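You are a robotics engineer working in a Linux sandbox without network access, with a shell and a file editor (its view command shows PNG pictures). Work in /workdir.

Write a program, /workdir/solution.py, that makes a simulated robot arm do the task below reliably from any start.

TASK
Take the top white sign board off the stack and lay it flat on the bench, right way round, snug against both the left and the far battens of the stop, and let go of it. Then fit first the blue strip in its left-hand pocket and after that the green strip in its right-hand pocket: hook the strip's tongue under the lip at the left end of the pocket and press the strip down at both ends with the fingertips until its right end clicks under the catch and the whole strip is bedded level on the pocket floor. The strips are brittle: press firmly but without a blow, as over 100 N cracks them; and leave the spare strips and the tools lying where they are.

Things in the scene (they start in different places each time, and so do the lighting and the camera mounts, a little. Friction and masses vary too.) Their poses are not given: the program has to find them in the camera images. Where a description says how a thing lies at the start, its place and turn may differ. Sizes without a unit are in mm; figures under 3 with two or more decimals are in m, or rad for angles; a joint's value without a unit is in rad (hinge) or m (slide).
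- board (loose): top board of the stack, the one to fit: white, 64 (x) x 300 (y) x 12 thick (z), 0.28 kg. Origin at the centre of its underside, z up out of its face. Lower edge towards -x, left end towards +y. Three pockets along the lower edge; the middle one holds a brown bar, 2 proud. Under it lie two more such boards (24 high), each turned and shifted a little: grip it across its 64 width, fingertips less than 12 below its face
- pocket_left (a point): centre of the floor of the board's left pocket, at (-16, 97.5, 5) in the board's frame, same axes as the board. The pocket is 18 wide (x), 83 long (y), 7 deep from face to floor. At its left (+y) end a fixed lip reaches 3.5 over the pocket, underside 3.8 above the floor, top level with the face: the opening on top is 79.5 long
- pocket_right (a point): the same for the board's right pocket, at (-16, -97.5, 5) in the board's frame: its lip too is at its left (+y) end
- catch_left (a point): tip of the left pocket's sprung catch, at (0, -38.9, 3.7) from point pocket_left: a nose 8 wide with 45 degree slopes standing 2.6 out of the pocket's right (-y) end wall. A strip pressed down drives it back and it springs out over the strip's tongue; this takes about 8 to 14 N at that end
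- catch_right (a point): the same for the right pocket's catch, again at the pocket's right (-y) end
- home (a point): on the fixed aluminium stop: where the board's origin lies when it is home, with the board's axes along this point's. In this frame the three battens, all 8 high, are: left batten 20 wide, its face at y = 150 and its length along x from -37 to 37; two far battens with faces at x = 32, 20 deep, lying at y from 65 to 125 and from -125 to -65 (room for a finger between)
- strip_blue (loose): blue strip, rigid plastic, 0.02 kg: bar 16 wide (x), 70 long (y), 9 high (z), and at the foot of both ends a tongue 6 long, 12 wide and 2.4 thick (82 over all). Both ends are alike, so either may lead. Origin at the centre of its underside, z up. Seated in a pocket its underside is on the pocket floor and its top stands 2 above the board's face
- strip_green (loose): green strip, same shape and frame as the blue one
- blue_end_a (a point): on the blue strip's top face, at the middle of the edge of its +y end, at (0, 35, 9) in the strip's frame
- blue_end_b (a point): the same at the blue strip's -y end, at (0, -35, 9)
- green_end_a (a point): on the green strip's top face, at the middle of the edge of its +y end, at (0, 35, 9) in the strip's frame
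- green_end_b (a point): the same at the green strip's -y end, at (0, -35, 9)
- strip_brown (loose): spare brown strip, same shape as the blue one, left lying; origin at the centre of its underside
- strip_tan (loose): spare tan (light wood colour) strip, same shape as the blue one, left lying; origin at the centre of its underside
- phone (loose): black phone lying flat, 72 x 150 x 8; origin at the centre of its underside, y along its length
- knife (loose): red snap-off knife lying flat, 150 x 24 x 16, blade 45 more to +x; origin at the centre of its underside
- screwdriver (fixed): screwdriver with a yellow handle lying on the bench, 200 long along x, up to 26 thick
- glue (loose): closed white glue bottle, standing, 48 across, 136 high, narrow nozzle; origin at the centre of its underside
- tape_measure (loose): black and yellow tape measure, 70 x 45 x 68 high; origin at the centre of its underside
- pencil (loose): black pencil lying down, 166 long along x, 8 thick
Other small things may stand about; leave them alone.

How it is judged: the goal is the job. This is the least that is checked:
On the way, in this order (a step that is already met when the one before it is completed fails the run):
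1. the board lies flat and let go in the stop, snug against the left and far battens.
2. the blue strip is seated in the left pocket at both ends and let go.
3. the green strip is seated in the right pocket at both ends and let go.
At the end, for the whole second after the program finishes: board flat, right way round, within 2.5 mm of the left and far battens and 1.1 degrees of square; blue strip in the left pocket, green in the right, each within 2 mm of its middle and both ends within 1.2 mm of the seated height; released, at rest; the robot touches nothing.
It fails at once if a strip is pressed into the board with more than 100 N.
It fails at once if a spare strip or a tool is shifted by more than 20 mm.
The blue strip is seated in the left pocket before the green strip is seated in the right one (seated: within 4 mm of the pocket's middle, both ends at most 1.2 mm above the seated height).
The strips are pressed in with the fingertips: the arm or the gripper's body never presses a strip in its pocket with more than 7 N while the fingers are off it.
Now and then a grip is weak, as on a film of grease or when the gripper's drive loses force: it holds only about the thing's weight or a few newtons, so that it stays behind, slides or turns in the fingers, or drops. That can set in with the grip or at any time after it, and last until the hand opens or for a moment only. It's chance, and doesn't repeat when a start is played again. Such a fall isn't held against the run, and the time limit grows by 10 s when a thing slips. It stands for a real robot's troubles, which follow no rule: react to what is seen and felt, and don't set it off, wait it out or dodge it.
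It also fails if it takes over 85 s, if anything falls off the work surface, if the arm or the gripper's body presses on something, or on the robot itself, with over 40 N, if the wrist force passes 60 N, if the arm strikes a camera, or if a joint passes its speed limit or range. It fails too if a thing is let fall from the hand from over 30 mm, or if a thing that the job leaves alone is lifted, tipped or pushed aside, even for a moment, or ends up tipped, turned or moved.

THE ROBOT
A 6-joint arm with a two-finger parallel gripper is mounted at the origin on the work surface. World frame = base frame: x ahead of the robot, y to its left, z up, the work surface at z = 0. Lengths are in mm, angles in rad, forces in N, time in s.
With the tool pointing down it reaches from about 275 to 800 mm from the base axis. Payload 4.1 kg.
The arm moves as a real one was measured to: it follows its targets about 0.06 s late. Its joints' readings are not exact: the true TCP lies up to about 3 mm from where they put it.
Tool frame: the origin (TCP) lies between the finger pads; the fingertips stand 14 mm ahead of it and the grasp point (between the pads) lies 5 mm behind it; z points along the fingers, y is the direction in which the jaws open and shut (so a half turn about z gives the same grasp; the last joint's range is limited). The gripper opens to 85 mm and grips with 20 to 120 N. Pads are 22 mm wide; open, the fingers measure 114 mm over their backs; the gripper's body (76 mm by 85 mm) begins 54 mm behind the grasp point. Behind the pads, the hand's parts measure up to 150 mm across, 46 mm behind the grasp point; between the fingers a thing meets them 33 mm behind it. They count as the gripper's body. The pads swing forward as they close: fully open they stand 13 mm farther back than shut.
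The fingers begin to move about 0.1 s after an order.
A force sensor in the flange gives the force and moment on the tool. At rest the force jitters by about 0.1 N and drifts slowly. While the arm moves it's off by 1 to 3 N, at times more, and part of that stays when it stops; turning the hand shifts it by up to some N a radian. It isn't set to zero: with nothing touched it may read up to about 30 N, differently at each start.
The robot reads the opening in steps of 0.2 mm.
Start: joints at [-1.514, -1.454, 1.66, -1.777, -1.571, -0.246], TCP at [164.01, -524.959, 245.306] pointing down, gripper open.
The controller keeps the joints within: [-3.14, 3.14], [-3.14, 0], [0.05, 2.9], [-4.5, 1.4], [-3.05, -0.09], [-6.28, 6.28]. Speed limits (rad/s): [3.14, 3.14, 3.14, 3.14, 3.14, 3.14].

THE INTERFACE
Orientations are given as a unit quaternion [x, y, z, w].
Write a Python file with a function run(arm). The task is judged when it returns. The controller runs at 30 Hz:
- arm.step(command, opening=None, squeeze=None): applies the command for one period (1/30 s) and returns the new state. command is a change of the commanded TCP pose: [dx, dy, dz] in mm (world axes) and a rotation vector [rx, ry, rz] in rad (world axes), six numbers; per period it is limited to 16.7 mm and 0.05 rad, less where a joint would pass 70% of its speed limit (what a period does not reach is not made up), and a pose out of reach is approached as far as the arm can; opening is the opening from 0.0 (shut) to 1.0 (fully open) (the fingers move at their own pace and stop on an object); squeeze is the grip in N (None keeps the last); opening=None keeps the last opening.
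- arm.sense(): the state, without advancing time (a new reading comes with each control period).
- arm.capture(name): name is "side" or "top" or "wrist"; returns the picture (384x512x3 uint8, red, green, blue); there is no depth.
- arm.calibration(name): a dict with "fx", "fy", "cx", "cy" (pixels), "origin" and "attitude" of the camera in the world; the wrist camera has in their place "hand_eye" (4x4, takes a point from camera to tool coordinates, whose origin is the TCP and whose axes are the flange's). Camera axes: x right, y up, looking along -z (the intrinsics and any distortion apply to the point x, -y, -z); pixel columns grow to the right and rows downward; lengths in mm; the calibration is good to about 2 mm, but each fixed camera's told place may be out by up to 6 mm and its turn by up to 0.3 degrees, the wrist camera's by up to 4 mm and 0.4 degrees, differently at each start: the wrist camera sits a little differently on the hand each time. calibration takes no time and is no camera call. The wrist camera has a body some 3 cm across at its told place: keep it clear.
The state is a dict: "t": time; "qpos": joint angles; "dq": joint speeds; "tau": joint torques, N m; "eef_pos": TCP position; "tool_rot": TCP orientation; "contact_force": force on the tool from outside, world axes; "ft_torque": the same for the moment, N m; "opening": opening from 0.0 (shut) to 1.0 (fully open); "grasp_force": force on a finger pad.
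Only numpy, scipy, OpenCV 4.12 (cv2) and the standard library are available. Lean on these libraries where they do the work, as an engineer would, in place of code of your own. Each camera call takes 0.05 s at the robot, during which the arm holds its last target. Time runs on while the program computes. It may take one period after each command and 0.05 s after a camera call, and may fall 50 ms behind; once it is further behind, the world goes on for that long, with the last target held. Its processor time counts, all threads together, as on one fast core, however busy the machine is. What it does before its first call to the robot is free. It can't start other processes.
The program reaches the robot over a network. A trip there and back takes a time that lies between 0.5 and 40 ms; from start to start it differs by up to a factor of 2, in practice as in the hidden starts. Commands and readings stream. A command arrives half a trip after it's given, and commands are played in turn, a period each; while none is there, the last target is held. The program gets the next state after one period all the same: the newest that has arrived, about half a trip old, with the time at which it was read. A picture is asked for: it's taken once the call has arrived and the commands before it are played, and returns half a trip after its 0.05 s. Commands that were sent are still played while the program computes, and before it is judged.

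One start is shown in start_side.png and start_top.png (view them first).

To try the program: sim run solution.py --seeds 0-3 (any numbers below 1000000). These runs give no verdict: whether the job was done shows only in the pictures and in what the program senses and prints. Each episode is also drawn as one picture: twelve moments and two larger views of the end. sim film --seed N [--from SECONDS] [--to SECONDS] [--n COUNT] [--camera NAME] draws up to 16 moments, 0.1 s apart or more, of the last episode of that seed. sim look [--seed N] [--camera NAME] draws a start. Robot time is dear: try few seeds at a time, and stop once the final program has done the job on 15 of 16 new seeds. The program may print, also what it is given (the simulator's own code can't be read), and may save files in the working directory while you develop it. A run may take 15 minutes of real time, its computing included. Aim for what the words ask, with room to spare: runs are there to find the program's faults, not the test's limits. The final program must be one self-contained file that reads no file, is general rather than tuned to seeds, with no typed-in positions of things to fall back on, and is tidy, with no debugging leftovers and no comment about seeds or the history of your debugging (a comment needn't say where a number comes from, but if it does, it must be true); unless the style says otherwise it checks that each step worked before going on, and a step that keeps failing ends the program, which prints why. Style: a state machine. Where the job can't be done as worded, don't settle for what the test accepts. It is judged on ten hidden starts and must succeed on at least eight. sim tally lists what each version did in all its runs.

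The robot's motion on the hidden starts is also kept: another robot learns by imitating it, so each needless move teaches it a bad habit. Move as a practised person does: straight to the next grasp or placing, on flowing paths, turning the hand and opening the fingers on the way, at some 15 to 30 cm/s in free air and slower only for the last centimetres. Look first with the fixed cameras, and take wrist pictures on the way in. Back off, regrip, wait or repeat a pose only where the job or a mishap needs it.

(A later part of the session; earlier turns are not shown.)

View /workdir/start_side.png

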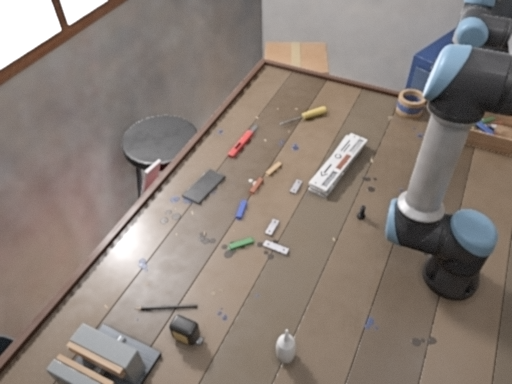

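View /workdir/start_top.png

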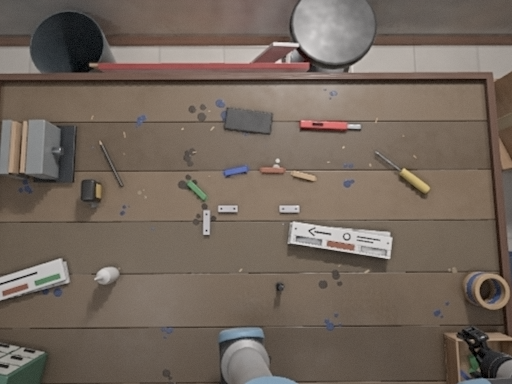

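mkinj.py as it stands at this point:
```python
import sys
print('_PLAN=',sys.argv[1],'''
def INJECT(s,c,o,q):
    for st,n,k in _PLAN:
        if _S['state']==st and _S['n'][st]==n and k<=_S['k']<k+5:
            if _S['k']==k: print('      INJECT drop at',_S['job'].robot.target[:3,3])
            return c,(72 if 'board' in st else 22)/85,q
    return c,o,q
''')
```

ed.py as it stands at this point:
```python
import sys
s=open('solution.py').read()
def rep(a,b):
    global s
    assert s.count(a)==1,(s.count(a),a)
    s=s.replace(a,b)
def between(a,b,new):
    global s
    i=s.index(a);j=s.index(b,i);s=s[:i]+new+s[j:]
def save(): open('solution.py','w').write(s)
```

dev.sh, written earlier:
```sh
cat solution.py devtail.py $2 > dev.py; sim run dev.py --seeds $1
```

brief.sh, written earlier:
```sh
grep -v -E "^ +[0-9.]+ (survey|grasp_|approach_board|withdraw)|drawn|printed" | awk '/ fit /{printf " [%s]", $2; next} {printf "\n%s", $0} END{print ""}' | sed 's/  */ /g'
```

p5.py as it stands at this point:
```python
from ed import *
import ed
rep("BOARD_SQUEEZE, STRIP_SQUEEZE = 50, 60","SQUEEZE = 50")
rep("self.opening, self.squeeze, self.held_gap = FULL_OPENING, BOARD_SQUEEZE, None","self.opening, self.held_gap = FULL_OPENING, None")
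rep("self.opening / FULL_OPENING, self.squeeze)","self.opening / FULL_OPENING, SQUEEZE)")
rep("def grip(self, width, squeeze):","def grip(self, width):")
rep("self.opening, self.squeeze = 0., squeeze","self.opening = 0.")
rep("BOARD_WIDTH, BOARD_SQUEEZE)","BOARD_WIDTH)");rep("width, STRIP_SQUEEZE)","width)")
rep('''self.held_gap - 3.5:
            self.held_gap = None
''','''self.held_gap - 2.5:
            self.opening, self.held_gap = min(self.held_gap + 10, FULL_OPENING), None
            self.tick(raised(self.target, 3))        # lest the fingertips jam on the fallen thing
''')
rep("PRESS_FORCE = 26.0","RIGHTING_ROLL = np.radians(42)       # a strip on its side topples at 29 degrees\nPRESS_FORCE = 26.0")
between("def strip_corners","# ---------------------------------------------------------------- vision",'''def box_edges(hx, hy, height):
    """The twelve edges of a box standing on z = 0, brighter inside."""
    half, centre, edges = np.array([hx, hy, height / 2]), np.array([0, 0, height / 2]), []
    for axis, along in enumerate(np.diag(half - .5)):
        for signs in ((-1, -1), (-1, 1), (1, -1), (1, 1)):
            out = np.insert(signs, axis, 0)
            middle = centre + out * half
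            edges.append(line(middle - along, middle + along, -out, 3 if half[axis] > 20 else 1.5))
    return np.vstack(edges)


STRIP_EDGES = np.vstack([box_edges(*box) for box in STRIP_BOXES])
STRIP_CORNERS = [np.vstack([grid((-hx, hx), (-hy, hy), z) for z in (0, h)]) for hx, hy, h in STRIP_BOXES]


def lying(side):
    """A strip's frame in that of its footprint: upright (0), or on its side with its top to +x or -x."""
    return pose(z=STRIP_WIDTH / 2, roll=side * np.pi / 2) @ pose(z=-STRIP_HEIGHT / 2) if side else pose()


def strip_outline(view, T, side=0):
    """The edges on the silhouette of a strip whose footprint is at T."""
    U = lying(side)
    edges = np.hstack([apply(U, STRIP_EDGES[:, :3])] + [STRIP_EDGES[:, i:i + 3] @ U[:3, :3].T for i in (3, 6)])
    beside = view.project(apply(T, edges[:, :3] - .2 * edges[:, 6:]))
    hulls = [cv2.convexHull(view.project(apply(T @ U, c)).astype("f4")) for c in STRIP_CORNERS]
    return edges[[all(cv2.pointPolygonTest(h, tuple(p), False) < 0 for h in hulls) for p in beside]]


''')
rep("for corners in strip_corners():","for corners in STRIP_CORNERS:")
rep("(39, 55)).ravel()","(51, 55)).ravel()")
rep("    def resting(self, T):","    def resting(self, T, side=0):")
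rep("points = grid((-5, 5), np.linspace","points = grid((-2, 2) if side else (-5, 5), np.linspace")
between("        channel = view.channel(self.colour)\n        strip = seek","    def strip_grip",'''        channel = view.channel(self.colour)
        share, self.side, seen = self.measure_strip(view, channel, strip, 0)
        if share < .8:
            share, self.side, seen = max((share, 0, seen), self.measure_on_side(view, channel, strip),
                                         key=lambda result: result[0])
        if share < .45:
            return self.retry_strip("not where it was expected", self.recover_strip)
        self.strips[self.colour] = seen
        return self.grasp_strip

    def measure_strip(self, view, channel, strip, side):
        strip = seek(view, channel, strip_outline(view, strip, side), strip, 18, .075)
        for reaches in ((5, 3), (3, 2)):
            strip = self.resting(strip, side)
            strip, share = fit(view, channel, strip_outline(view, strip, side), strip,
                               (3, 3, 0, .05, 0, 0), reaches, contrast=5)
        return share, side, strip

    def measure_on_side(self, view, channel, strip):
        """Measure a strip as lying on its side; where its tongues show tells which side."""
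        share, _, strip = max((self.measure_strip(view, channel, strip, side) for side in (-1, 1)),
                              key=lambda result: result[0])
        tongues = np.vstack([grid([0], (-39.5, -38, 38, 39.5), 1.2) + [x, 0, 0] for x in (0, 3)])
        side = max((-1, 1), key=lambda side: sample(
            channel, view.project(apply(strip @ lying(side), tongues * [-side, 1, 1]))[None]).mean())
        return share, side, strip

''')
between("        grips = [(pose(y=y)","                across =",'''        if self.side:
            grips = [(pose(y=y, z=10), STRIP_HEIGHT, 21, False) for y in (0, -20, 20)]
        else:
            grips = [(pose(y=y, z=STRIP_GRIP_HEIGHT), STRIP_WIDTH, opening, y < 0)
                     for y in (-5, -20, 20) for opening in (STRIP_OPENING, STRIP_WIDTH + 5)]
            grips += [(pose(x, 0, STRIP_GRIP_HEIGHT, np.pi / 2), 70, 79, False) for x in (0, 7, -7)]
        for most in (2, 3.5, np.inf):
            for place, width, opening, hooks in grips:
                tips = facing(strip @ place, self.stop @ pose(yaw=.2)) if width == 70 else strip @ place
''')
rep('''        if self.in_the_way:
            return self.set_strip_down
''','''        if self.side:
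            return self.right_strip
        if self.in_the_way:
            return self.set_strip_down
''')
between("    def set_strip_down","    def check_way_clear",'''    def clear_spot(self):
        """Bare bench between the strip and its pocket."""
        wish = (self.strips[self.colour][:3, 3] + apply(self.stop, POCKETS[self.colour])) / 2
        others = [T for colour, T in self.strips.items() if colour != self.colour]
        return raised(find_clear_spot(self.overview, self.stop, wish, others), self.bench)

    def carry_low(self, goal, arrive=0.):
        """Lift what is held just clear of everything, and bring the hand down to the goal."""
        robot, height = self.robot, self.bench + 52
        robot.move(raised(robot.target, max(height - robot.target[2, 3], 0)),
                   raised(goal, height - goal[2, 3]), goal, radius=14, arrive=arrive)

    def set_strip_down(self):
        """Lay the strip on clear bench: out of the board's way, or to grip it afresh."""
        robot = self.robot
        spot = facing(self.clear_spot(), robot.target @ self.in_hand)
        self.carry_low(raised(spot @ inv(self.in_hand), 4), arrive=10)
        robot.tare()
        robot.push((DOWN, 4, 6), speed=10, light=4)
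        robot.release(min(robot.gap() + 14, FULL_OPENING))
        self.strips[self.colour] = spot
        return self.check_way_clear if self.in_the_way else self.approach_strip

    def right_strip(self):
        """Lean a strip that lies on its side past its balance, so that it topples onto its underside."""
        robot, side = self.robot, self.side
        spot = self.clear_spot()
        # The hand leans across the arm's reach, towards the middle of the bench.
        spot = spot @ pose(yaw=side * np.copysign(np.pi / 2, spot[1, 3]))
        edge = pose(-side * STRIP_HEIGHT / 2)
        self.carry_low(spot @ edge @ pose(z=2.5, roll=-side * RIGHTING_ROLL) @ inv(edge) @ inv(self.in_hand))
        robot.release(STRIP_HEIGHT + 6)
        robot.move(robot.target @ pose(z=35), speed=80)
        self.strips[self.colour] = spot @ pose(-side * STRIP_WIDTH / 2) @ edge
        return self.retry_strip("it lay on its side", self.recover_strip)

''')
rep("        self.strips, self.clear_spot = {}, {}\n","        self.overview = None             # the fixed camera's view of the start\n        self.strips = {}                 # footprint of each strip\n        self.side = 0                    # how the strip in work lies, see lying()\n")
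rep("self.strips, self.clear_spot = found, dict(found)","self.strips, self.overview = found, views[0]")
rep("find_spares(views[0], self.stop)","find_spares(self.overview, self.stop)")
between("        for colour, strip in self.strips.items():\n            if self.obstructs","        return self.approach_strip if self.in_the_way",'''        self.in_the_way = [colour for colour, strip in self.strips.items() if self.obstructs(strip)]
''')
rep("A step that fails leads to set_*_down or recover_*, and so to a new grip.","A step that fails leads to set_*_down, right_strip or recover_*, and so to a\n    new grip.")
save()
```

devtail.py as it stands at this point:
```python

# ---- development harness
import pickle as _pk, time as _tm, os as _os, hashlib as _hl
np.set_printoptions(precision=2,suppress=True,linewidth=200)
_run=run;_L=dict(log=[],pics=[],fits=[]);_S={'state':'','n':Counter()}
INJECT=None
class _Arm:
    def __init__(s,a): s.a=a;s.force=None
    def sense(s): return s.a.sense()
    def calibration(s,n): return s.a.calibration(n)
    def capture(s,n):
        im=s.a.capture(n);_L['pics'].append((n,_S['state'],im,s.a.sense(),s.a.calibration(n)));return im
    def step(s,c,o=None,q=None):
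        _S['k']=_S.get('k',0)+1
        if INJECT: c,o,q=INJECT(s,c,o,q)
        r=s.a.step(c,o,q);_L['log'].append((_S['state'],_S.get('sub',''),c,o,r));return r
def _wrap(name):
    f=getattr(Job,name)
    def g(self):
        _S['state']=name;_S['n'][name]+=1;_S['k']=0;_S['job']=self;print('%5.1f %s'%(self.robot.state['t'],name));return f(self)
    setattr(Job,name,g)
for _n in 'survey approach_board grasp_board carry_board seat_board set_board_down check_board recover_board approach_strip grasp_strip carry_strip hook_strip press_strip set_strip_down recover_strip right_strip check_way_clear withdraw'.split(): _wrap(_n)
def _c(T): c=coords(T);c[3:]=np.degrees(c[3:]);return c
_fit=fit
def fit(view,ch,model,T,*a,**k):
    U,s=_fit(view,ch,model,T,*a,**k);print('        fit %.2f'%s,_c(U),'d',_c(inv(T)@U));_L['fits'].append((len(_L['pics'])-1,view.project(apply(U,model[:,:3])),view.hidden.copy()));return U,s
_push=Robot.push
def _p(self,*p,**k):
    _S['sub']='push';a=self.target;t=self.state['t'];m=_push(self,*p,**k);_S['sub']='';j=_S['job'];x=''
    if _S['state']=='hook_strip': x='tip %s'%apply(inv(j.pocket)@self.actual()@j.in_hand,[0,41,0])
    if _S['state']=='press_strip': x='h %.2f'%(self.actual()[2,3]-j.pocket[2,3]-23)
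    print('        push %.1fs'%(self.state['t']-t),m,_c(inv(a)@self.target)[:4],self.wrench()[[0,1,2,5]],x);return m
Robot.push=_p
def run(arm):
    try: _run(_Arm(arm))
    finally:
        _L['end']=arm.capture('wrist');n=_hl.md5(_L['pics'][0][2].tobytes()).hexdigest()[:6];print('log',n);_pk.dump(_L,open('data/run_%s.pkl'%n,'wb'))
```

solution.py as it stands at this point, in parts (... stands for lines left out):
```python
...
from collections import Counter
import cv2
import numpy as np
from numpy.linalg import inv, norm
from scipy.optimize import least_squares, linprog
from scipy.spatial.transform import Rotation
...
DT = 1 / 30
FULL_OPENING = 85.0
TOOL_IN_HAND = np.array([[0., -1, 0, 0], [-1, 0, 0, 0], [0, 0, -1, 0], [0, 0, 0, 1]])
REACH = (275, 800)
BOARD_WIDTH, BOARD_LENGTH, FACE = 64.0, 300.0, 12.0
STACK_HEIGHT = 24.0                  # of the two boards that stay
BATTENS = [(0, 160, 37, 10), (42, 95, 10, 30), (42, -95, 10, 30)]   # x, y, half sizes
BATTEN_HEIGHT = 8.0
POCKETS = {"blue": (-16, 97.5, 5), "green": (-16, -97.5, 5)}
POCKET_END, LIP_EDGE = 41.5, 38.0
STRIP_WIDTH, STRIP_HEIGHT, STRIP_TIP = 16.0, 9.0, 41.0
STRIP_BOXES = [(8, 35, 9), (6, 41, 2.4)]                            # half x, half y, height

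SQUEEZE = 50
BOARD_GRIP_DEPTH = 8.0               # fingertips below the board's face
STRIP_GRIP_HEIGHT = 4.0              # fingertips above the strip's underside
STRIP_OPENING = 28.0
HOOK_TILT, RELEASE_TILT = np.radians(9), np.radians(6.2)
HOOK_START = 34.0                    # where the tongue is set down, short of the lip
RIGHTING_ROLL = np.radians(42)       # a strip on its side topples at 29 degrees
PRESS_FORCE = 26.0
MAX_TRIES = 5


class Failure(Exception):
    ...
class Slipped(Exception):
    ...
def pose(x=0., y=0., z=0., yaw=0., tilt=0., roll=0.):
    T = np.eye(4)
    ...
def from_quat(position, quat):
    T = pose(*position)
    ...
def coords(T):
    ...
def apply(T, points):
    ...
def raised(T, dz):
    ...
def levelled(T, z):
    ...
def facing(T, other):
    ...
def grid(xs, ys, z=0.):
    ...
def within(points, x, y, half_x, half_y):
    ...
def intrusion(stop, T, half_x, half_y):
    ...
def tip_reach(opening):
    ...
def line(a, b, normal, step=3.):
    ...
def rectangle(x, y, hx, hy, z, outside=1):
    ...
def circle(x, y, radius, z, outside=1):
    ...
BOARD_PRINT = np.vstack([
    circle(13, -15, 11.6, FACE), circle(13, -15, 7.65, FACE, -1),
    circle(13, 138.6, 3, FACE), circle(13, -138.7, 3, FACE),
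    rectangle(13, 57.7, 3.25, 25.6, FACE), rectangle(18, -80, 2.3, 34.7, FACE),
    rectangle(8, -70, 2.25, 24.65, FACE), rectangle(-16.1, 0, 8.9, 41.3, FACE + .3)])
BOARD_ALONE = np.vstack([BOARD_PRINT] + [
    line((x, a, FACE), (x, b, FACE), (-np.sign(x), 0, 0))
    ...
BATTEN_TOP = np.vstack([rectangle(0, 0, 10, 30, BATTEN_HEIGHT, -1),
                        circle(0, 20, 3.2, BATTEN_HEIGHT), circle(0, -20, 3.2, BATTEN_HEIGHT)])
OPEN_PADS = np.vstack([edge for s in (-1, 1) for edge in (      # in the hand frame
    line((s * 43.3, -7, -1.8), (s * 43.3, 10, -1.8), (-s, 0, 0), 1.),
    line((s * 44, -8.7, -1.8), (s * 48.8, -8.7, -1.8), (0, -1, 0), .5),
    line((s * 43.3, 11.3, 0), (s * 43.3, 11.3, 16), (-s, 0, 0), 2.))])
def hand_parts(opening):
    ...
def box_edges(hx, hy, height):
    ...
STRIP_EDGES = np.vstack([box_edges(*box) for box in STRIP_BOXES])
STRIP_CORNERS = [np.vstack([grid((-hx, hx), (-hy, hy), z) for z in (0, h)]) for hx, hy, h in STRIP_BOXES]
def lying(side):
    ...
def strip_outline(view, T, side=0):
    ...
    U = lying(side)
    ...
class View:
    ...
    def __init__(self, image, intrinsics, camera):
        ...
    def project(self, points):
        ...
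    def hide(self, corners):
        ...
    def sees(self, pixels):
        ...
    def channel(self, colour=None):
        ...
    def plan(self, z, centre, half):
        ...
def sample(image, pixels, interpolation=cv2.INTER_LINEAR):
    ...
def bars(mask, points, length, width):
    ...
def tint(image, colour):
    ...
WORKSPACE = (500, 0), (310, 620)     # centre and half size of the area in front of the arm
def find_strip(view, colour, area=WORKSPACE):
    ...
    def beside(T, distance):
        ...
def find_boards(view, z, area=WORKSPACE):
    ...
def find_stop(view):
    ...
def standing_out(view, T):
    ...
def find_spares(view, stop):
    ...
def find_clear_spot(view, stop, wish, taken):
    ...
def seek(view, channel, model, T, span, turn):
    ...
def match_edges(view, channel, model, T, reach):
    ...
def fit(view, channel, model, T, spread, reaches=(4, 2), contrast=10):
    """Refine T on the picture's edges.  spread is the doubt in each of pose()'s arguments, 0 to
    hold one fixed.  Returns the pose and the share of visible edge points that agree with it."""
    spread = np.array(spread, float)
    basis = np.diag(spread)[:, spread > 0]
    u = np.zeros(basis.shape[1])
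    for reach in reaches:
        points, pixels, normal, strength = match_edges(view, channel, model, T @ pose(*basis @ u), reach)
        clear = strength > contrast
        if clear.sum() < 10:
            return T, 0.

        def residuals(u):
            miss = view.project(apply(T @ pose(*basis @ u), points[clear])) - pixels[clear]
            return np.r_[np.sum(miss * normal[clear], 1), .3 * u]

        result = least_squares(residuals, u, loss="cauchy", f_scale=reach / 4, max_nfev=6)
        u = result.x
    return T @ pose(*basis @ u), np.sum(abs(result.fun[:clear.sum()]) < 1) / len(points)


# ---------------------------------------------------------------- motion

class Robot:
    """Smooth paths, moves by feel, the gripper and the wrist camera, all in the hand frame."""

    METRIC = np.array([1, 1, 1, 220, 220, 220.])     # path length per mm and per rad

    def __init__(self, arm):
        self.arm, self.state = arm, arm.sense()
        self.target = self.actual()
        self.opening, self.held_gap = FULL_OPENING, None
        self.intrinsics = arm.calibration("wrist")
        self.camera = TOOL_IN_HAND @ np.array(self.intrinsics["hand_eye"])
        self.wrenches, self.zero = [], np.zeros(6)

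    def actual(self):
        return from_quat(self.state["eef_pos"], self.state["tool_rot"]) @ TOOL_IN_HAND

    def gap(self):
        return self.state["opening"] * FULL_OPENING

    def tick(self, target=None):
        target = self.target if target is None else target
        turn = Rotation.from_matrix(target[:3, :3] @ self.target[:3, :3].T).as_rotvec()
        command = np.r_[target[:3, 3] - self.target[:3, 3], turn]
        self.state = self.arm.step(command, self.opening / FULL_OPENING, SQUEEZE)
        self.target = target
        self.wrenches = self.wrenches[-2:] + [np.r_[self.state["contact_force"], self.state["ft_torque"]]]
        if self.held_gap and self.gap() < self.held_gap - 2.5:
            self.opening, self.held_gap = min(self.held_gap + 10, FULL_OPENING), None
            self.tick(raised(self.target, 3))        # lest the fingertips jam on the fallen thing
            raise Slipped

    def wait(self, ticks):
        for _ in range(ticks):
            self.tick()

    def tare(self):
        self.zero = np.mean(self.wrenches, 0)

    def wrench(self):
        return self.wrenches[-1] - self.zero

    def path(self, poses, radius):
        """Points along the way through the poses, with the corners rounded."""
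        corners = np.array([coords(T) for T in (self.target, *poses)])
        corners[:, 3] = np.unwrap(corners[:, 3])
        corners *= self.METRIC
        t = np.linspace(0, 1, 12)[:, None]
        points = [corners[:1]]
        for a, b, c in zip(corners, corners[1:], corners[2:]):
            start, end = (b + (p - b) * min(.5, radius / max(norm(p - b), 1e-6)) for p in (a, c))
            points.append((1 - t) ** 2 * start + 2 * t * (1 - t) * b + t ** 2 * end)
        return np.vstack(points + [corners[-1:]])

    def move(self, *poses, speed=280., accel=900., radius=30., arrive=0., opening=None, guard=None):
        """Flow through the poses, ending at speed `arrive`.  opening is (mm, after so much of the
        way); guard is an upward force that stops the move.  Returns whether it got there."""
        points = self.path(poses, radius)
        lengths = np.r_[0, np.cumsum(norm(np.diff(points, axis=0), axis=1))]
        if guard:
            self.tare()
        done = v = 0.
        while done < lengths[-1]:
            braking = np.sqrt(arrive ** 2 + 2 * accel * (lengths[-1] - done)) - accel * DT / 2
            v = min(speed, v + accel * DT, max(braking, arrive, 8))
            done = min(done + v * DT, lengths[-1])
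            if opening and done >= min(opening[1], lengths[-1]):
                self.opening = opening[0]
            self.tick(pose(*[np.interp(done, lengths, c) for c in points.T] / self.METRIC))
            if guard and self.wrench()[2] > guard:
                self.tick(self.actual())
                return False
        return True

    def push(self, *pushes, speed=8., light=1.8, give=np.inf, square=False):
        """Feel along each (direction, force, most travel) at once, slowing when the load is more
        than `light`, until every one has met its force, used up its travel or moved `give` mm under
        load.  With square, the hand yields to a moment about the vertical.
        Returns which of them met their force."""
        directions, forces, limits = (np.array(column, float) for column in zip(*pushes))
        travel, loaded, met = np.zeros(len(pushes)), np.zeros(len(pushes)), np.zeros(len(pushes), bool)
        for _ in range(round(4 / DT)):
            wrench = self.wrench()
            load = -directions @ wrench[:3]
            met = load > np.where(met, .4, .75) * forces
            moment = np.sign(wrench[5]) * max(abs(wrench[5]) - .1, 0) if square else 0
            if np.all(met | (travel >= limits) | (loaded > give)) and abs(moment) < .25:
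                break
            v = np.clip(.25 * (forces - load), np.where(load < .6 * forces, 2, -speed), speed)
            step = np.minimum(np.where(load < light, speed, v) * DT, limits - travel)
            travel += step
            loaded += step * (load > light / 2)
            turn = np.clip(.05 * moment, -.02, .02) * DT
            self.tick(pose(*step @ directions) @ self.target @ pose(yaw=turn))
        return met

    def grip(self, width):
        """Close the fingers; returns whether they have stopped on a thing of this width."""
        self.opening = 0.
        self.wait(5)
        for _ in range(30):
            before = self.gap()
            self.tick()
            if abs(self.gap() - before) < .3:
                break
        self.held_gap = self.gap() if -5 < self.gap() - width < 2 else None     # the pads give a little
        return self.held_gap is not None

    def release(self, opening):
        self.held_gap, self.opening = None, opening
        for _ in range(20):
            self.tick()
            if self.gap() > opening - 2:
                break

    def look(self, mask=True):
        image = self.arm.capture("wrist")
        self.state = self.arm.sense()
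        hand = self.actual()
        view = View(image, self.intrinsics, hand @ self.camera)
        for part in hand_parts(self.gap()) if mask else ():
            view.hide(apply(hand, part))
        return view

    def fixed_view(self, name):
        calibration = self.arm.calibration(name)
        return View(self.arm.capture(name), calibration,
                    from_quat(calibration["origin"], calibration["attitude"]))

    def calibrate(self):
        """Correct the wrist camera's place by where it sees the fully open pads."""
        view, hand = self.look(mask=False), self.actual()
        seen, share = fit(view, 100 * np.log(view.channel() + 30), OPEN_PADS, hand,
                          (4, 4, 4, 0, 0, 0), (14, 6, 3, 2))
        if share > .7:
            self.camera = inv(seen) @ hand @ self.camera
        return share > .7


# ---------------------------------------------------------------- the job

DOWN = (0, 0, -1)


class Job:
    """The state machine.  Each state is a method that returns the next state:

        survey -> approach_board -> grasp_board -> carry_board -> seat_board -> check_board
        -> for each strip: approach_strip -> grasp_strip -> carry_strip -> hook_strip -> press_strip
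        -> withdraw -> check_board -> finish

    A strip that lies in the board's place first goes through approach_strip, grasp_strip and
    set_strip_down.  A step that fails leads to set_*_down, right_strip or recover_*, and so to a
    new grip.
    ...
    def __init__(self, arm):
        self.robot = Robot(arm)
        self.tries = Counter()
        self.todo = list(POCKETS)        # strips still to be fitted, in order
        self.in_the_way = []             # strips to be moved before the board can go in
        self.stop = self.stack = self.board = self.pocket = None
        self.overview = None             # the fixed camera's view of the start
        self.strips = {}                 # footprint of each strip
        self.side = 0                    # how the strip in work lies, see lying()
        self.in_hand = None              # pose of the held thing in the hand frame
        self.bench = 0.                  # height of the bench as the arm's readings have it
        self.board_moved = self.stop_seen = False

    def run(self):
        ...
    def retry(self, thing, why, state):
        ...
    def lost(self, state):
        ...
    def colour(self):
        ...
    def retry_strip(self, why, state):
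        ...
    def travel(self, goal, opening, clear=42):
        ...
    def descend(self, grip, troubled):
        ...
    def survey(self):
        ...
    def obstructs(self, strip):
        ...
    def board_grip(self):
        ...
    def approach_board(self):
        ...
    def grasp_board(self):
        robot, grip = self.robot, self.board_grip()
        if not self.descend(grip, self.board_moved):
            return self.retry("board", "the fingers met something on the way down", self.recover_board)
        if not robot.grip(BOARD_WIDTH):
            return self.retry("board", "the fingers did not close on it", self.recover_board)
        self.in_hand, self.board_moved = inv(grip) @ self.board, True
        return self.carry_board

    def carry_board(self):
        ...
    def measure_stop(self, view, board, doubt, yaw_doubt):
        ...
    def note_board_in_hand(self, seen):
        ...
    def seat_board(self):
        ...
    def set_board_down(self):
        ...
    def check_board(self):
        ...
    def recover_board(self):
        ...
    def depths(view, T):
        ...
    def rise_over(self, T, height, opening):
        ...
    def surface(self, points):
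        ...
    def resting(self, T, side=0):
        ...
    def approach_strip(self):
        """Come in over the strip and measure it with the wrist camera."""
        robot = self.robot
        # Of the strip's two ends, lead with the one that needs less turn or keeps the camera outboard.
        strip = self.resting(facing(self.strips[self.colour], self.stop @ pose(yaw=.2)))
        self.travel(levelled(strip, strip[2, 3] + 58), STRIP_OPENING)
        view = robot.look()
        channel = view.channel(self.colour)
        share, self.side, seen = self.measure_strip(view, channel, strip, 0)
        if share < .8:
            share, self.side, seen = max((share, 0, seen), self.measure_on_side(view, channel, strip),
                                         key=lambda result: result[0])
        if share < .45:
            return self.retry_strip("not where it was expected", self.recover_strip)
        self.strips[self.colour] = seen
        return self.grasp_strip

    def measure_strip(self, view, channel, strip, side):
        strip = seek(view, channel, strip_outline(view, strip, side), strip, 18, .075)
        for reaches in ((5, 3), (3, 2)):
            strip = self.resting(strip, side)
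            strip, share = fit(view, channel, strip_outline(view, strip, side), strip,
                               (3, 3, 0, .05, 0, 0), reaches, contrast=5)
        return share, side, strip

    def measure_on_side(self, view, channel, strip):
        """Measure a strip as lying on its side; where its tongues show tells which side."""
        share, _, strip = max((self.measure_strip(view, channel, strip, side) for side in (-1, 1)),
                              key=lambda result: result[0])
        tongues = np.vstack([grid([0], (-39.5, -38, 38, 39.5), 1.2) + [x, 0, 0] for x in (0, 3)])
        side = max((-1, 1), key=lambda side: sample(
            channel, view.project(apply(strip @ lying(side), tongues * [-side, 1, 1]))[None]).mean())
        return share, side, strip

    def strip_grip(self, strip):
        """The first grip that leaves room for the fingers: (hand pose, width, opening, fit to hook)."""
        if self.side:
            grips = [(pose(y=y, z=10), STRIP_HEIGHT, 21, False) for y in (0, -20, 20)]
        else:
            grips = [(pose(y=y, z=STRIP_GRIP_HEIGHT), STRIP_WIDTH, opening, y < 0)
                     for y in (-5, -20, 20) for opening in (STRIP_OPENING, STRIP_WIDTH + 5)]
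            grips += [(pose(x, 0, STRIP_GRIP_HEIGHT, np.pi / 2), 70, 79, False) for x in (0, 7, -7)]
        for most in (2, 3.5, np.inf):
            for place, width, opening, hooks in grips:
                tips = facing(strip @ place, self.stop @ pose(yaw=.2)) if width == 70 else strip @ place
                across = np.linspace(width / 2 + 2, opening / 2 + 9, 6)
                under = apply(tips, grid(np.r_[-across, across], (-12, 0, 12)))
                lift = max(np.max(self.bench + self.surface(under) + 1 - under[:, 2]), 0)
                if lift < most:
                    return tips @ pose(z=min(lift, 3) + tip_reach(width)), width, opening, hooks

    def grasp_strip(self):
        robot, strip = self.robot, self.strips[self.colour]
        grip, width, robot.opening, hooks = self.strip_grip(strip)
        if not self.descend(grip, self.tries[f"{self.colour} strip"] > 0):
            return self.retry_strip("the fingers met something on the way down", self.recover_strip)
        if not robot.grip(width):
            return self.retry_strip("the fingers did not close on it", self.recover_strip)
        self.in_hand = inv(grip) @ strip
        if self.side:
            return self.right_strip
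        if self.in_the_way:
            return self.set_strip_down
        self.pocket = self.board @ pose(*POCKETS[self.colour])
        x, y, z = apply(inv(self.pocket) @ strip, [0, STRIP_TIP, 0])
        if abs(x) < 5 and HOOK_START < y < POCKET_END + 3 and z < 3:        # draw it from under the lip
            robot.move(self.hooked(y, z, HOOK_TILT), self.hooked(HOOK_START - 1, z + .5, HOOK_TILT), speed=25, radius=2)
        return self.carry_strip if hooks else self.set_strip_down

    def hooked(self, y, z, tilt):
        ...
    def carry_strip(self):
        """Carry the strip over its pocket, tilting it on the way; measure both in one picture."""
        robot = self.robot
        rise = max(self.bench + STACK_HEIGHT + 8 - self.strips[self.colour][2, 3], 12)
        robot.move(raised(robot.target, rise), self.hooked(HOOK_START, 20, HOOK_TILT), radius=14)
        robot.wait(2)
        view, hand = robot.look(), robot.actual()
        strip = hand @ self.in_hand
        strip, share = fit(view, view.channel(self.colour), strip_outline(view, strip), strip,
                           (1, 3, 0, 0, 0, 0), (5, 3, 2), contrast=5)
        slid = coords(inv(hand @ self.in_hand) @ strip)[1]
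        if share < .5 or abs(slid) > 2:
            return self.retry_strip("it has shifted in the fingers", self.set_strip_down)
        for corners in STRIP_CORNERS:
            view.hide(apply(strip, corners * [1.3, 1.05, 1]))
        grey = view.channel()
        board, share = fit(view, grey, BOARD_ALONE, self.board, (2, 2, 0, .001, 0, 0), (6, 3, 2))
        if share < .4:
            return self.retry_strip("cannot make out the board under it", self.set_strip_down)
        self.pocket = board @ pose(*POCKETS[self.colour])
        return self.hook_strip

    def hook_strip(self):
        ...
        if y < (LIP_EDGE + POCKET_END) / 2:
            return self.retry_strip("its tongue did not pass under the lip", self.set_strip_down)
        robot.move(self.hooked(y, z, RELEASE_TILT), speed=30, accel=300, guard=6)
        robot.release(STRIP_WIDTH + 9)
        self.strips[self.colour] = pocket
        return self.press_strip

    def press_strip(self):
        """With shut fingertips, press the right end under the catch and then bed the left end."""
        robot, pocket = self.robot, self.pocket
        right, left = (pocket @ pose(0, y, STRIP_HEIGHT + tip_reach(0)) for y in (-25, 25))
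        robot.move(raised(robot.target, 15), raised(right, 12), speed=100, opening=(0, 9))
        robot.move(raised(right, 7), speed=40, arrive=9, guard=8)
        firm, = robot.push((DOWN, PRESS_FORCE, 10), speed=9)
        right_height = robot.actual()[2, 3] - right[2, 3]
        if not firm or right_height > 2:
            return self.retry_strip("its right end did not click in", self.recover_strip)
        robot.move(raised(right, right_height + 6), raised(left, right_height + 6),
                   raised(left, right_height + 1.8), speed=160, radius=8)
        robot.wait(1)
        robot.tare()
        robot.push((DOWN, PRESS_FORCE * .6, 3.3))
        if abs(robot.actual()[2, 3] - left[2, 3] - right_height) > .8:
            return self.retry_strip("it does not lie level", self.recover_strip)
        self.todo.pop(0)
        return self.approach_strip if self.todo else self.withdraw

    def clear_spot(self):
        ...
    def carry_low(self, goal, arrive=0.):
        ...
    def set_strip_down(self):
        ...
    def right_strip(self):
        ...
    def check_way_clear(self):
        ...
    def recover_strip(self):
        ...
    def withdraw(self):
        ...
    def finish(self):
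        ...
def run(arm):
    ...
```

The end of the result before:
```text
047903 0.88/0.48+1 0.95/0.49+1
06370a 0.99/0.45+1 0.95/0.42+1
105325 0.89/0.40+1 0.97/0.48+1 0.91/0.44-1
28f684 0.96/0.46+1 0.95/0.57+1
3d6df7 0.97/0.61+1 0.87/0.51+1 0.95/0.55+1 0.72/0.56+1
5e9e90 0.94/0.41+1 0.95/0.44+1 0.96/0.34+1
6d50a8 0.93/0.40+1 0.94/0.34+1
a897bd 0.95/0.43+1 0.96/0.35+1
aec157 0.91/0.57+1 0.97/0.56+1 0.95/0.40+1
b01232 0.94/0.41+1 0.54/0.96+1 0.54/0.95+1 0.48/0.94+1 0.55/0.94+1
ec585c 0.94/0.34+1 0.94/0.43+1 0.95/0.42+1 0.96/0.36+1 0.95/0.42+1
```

```bash
cd /workdir; python3 mkinj.py "[('carry_board',1,20),('carry_strip',1,22),('hook_strip',2,50)]" > inj.py; sh dev.sh 5 inj.py | sh brief.sh
python3 mkinj.py "[('carry_board',1,2),('carry_strip',1,14),('carry_strip',3,16)]" > inj.py; cat >> inj.py <<'E'
_I=INJECT
def INJECT(s,c,o,q):
    if _S['state']=='carry_strip' and _S['n']['carry_strip']==4 and _S['k']==5: j=_S['job'];j.in_hand=pose(z=-8)@pose(tilt=.1)@pose(z=8)@j.in_hand;print('      INJECT turn')
    return _I(s,c,o,q)
E
sh dev.sh 8 inj.py | sh brief.sh
```

```text

seed 5: stopped at 31.96 s: the force at the wrist passed 60 N (31.96 s, 0.25 s of it while the program computed)
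 peaks (forces smoothed over 0.04 s; joint_speed as a share of its limit): {'wrist_N': 60.01, 'joint_speed': 0.28} [1.00] [0.94]
 2.9 carry_board
 INJECT drop at [ 427.8 -188.61 47.97]
 board: slipped out of the fingers
 4.0 recover_board [0.97] [0.97] [0.97] [0.97]
 7.3 carry_board [0.92] [1.00]
 8.8 seat_board
 push 1.2s [ True True] [ 4.39 3.71 0. -0.35] [-4.79 -4.42 0.49 -0.12] 
 push 0.4s [ True] [-0. 0. -2.4 -0. ] [-10.18 -4.12 9.84 -0.13] 
 11.4 check_board [0.96] [0.93]
 11.4 approach_strip [0.86] [0.91]
 14.0 carry_strip
 INJECT drop at [549.25 -92.16 50.43]
 blue strip: slipped out of the fingers
 15.1 recover_strip
 15.7 approach_strip [0.86] [0.88]
 18.1 carry_strip [0.86] [0.98]
 19.7 hook_strip
 push 0.5s [ True] [ 0. 0.47 -2.97 -0. ] [-0.28 -0.44 2.82 -0. ] tip [ 0.06 33.98 -0.8 ]
 push 0.9s [ True True] [-0. 5.6 0.99 -0. ] [-0.27 -6.02 3.36 -0. ] tip [ 0.19 39.04 -0.81]
 blue strip: its tongue did not pass under the lip
 21.8 set_strip_down
 push 0.5s [ True] [ 0. -0. -4.67 -0. ] [-1.2 0.14 3.64 0. ] 
 23.5 approach_strip [0.83] [0.85]
 25.7 carry_strip [0.87] [0.96]
 26.8 hook_strip
 push 0.5s [ True] [ 0. 0.47 -2.97 -0. ] [-0.12 -0.8 2.34 -0. ] tip [ 0.07 33.97 -0.78]
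 INJECT drop at [517.93 203.55 29.06]
 blue strip: slipped out of the fingers
 28.9 recover_strip
 29.6 approach_strip [0.87] [0.87]
1 run

seed 8: ran (54.75 s, 0.38 s of it while the program computed)
 peaks (forces smoothed over 0.04 s; joint_speed as a share of its limit): {'wrist_N': 19.91, 'joint_speed': 0.47} [0.99] [0.97]
 2.9 carry_board
 INJECT drop at [ 477.22 -396.64 37.19]
 board: slipped out of the fingers
 3.4 recover_board [0.96] [0.96] [0.96] [0.97]
 6.6 carry_board [0.93] [1.00]
 9.2 seat_board
 push 0.5s [ True True] [ 4.27 2.91 0. -0. ] [-4.25 -6.06 1.79 -0.18] 
 push 0.4s [ True] [ 0. -0. -2.2 -0. ] [-7.59 -6.31 8.53 -0.17] 
 11.1 check_board [0.96] [0.92]
 11.2 approach_strip [0.91] [0.91]
 13.3 carry_strip
 INJECT drop at [567.56 -51.98 50.64]
 blue strip: slipped out of the fingers
 14.1 recover_strip
 14.7 approach_strip [0.50] [0.51] [0.83] [0.84] [0.97] [0.97]
 17.4 right_strip
 blue strip: it lay on its side
 20.6 recover_strip
 21.7 approach_strip [0.95] [0.96]
 24.0 carry_strip [0.75] [0.99]
 25.8 hook_strip
 push 0.5s [ True] [ 0. 0.38 -2.39 0. ] [-0.88 -0.18 2.42 0.04] tip [ 0.08 33.98 -0.28]
 push 0.9s [ True True] [0. 7.68 1.24 0. ] [-0.6 -6.21 3.65 0.02] tip [ 0.24 41.27 -0.25]
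 28.4 press_strip
 push 1.2s [ True] [ 0. 0. -8.57 0. ] [-5.32 -0.68 20.61 0.03] h -0.52
 push 0.3s [ True] [ 0. 0. -2.2 0. ] [-3.22 -1.64 12.51 -0.02] h -0.35
 31.2 approach_strip [0.94] [0.95]
 33.2 carry_strip
 INJECT drop at [564.18 117.91 50.56]
 green strip: slipped out of the fingers
 34.1 recover_strip
 34.7 approach_strip [0.92] [0.92]
 37.1 set_strip_down
 push 0.5s [ True] [ 0. 0. -4.67 -0. ] [-0.59 0.18 5.74 -0.01] 
 39.0 approach_strip [0.97] [0.97]
 41.2 carry_strip
 INJECT turn [0.67] [0.96]
 42.2 hook_strip
 green strip: it did not go into the pocket
 43.1 set_strip_down
 push 0.1s [ True] [ 0. 0.07 -0.66 -0. ] [-0.33 -0.04 3.68 0.01] 
 44.2 approach_strip [0.96] [0.94]
 46.4 carry_strip [0.80] [0.96]
 47.4 hook_strip
 push 0.4s [ True] [-0. 0.38 -2.37 -0. ] [-0.45 -0.5 2.33 -0.01] tip [ 0.06 33.95 -0.02]
 push 1.0s [ True True] [-0. 8.51 1.34 -0. ] [-0.37 -6.36 3.45 -0.01] tip [ 0.21 41.95 -0.19]
 50.1 press_strip
 push 1.2s [ True] [ 0. -0. -8.6 -0. ] [-3.29 2.61 19.72 0.04] h -0.57
 push 0.3s [ True] [ 0. -0. -2.2 -0. ] [-2.66 0.37 12.39 -0.02] h -0.47
 53.3 check_board [0.98] [1.00]
 done: the board is in the stop and both strips are seated
 log e1ba35
1 run
```

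```bash
cd /workdir; ls -t data | head -3; f=$(ls -t pics/film_*_5.png | head -1); echo $f; sim film --seed 5 --from 29.3 --to 31.9 --n 12 --camera wrist
```

```text
run_e1ba35.pkl
run_3d6df7.pkl
run_b01232.pkl
pics/film_30_5.png
picture: /workdir/pics/part_0_5.png
```

View /workdir/pics/part_0_5.png

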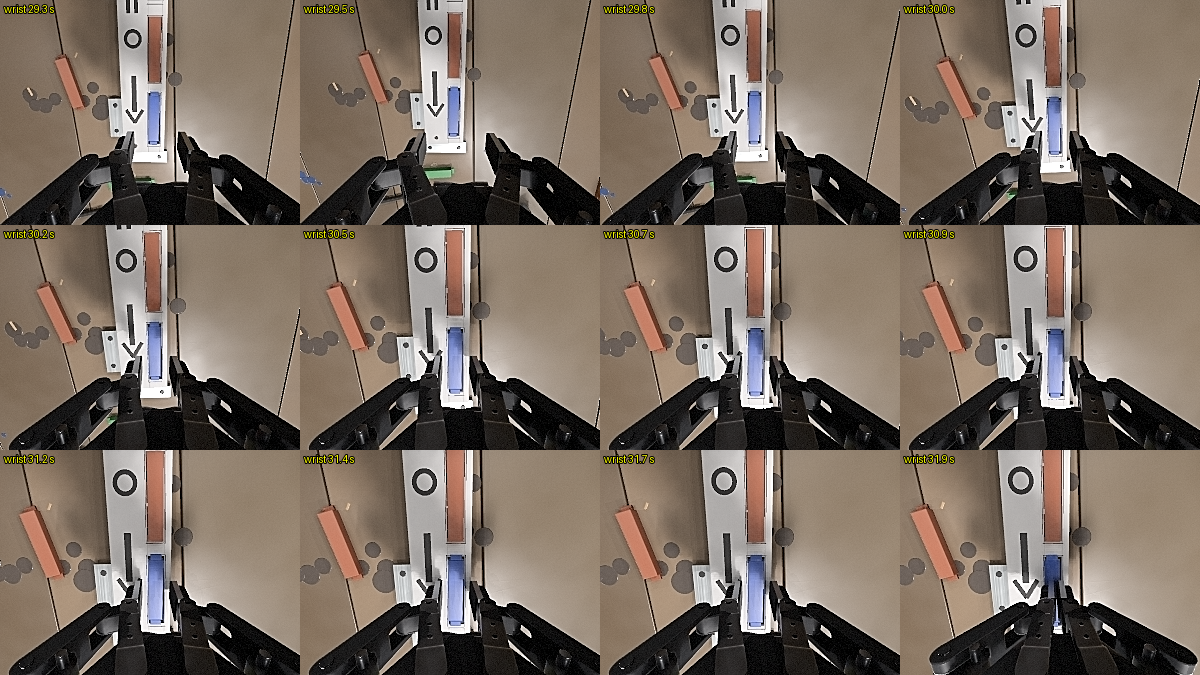

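```bash
cd /workdir; cat > p6.py <<'E'
from ed import *
import ed
rep("SQUEEZE = 50\n","FIRM, GENTLE = 50, 20                # squeeze; firm pads would ride up over a shallow hold\n")
rep("self.opening, self.held_gap = FULL_OPENING, None","self.opening, self.squeeze, self.held_gap = FULL_OPENING, FIRM, None")
rep("self.opening / FULL_OPENING, SQUEEZE)","self.opening / FULL_OPENING, self.squeeze)")
rep("def grip(self, width):","def grip(self, width, squeeze):")
rep("self.opening = 0.\n","self.opening, self.squeeze = 0., squeeze\n")
rep("robot.grip(BOARD_WIDTH)","robot.grip(BOARD_WIDTH, FIRM)");rep("robot.grip(width)","robot.grip(width, FIRM if hooks else GENTLE)")
ed.s=ed.s.replace(", -1.8)",", -2.2)")
rep("np.radians(6.2)","np.radians(6.5)")
rep('''                    return tips @ pose(z=min(lift, 3) + tip_reach(width)), width, opening, hooks''','''                    hooks = hooks and lift < .5 and not self.in_the_way
                    return tips @ pose(z=min(lift, 3) + tip_reach(width)), width, opening, hooks''')
rep('''        self.strips[self.colour] = seen
        return self.grasp_strip
''','''        self.strips[self.colour] = seen
        return self.nudge_strip if self.lies_in_pocket(view) else self.grasp_strip

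    def lies_in_pocket(self, view):
        """Whether the strip has fallen into its pocket, so that a push along it will hook it."""
        strip = self.strips[self.colour]
        if self.in_the_way or self.side or self.nudged:
            return False
        if norm(strip[:2, 3] - apply(self.board, POCKETS[self.colour])[:2]) > 20 or not self.measure_pocket(view, strip):
            return False
        x, y, _, yaw, _, _ = coords(inv(self.pocket) @ strip)
        return abs(x) < 2 and -14 < y < 2.5 and abs(yaw) < .05

    def measure_pocket(self, view, strip):
        """Find the pocket from the board's print, seen past the strip."""
        for corners in STRIP_CORNERS:
            view.hide(apply(strip, corners * [1.3, 1.05, 1]))
        board, share = fit(view, view.channel(), BOARD_ALONE, self.board, (2, 2, 0, .001, 0, 0), (6, 3, 2))
        self.pocket = board @ pose(*POCKETS[self.colour])
        return share > .4
''')
between("        for corners in STRIP_CORNERS:\n            view.hide(apply(strip, corners * [1.3, 1.05, 1]))\n        grey","        return self.hook_strip",'''        self.in_hand = self.in_hand @ pose(y=slid)
        if not self.measure_pocket(view, strip):
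            return self.retry_strip("cannot make out the board under it", self.set_strip_down)
        self.nudged = False
''')
rep('''    def press_strip(self):''','''    def nudge_strip(self):
        """Slide a strip that lies loose in its pocket under the lip, with shut fingertips."""
        robot, pocket = self.robot, self.pocket
        y = coords(inv(pocket) @ self.strips[self.colour])[1]
        robot.opening, self.nudged = 0., True
        if not self.descend(pocket @ pose(0, y - 51, 11.5 + tip_reach(0)), True):
            return self.retry_strip("the fingers met something on the way down", self.recover_strip)
        robot.tare()
        robot.push((pocket[:3, 1], 5, 8 - y), speed=10)
        return self.press_strip

    def press_strip(self):''')
rep("self.board_moved = self.stop_seen = False","self.board_moved = self.stop_seen = self.nudged = False")
rep("set_*_down, right_strip or recover_*, and so to a\n    new grip.","set_*_down or recover_*, and from there to\n    a new grip, to right_strip or to nudge_strip.")
save()
E
python3 p6.py; sed -i 's/recover_strip right_strip/recover_strip nudge_strip right_strip/' devtail.py
python3 mkinj.py "[('hook_strip',1,50),('hook_strip',2,30)]" > inj.py; sh dev.sh 5 inj.py | sh brief.sh
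python3 mkinj.py "[('seat_board',1,8),('carry_strip',1,2),('carry_strip',2,44),('carry_strip',4,30)]" > inj.py; sh dev.sh 9 inj.py | sh brief.sh
```

```text

seed 5: ran (29.12 s, 0.1 s of it while the program computed)
 peaks (forces smoothed over 0.04 s; joint_speed as a share of its limit): {'wrist_N': 20.85, 'joint_speed': 0.36} [1.00] [0.94]
 2.9 carry_board [0.90] [1.00]
 5.0 seat_board
 push 0.6s [ True True] [ 3.84 3.5 0. -0.09] [-4.3 -3.9 0.26 -0.31] 
 push 0.4s [ True] [ 0. -0. -2.4 0. ] [-6.41 -4.15 6.69 -0.46] 
 7.0 check_board [0.95] [0.98]
 7.1 approach_strip [0.89] [0.90]
 9.6 carry_strip [0.86] [0.97]
 11.8 hook_strip
 push 0.4s [ True] [-0. 0.31 -1.98 0. ] [ 0.11 -0.29 2.43 0. ] tip [ 0.05 34. 0.17]
 INJECT drop at [517.68 203.95 29.39]
 push 1.0s [False False] [-0. 9.48 0.89 0. ] [ 0.62 -0.34 0.59 -0.01] tip [-0.01 43.12 -0.6 ]
 14.1 press_strip
 push 1.2s [ True] [ 0. 0. -7.99 0. ] [-6.07 -0.06 20.57 0.04] h 0.24
 push 0.3s [ True] [ 0. 0. -2.2 0. ] [-3.42 -1.51 12.09 -0.04] h 0.43
 17.0 approach_strip [0.81] [0.86]
 19.5 carry_strip [0.83] [0.96]
 21.8 hook_strip
 INJECT drop at [508.14 3.63 29.27]
 push 0.5s [ True] [-0. 0.41 -2.58 -0. ] [-0.47 -0.47 2.32 0.01] tip [ 0.07 33.94 -0.49]
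 push 1.0s [False False] [-0. 9.48 0.89 -0. ] [-0.15 -1.13 -0.42 -0.03] tip [-0.01 43.1 -1.23]
 24.5 press_strip
 push 1.2s [ True] [ 0. 0. -7.96 0. ] [-4.65 2.56 20.6 0.02] h 0.14
 push 0.3s [ True] [ 0. 0. -2.2 0. ] [-3.16 -0.51 12.32 -0.04] h 0.28
 27.7 check_board [1.00] [1.00]
 done: the board is in the stop and both strips are seated
 log b01232
1 run

seed 9: ran (37.71 s, 0.24 s of it while the program computed)
 peaks (forces smoothed over 0.04 s; joint_speed as a share of its limit): {'wrist_N': 55.03, 'joint_speed': 0.35} [1.00] [0.96]
 3.2 carry_board [0.94] [1.00]
 5.2 seat_board
 INJECT drop at [440.98 83.73 43.82]
 board: it met something on the way down
 5.8 set_board_down
 push 0.0s [ True] [ 0. -0. 0. -0.] [-6.17 1.51 24.44 0.01] 
 5.8 recover_board [0.93] [0.93] [0.93] [0.96]
 9.4 carry_board [0.96] [1.00]
 10.1 seat_board
 push 0.7s [ True True] [ 4.17 3.16 0. -0.08] [-3.91 -5.72 1.16 -0.31] 
 push 0.4s [ True] [ 0. 0. -2.4 -0. ] [-6.17 -4.95 7.34 -0.51] 
 12.1 check_board [0.98] [0.97]
 12.2 approach_strip [0.93] [0.97]
 14.4 carry_strip
 INJECT drop at [691.9 121.96 19.39]
 blue strip: slipped out of the fingers
 14.8 recover_strip
 15.4 approach_strip [0.96] [0.96]
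 17.7 carry_strip
 INJECT drop at [421.23 180.91 49.7 ] [0.53] [0.96]
 19.3 hook_strip
 blue strip: slipped out of the fingers
 19.5 recover_strip
 20.2 approach_strip [0.84] [0.85] [0.96]
 20.7 nudge_strip
 push 1.3s [False] [ 0. 13.02 0. -0. ] [ 0.46 -0.77 0.34 -0. ] 
 23.7 press_strip
 push 1.1s [ True] [ 0. -0. -7.8 -0. ] [-5.77 -1.53 19.7 0.05] h -0.02
 push 0.3s [ True] [ 0. 0. -2.18 -0. ] [-4.02 -1.61 14.6 -0.01] h 0.09
 26.2 approach_strip [0.95] [0.97]
 29.0 carry_strip [0.90] [0.96]
 30.6 hook_strip
 push 0.5s [ True] [ 0. 0.38 -2.38 -0. ] [-0.61 -0.85 2.49 0.02] tip [ 0.05 33.91 -0.31]
 push 0.9s [ True True] [ 0. 8.37 0.98 -0. ] [-0.05 -6.34 3.76 -0. ] tip [ 0.23 41.69 -0.49]
 33.1 press_strip
 push 1.1s [ True] [ 0. 0. -7.99 0. ] [-4.27 3.38 21.07 0.02] h -0.12
 push 0.3s [ True] [ 0. -0. -2.17 0. ] [-4.36 0.82 15.84 -0.01] h -0.03
 36.3 check_board [0.99] [1.00]
 done: the board is in the stop and both strips are seated
 log 44b966
1 run
```

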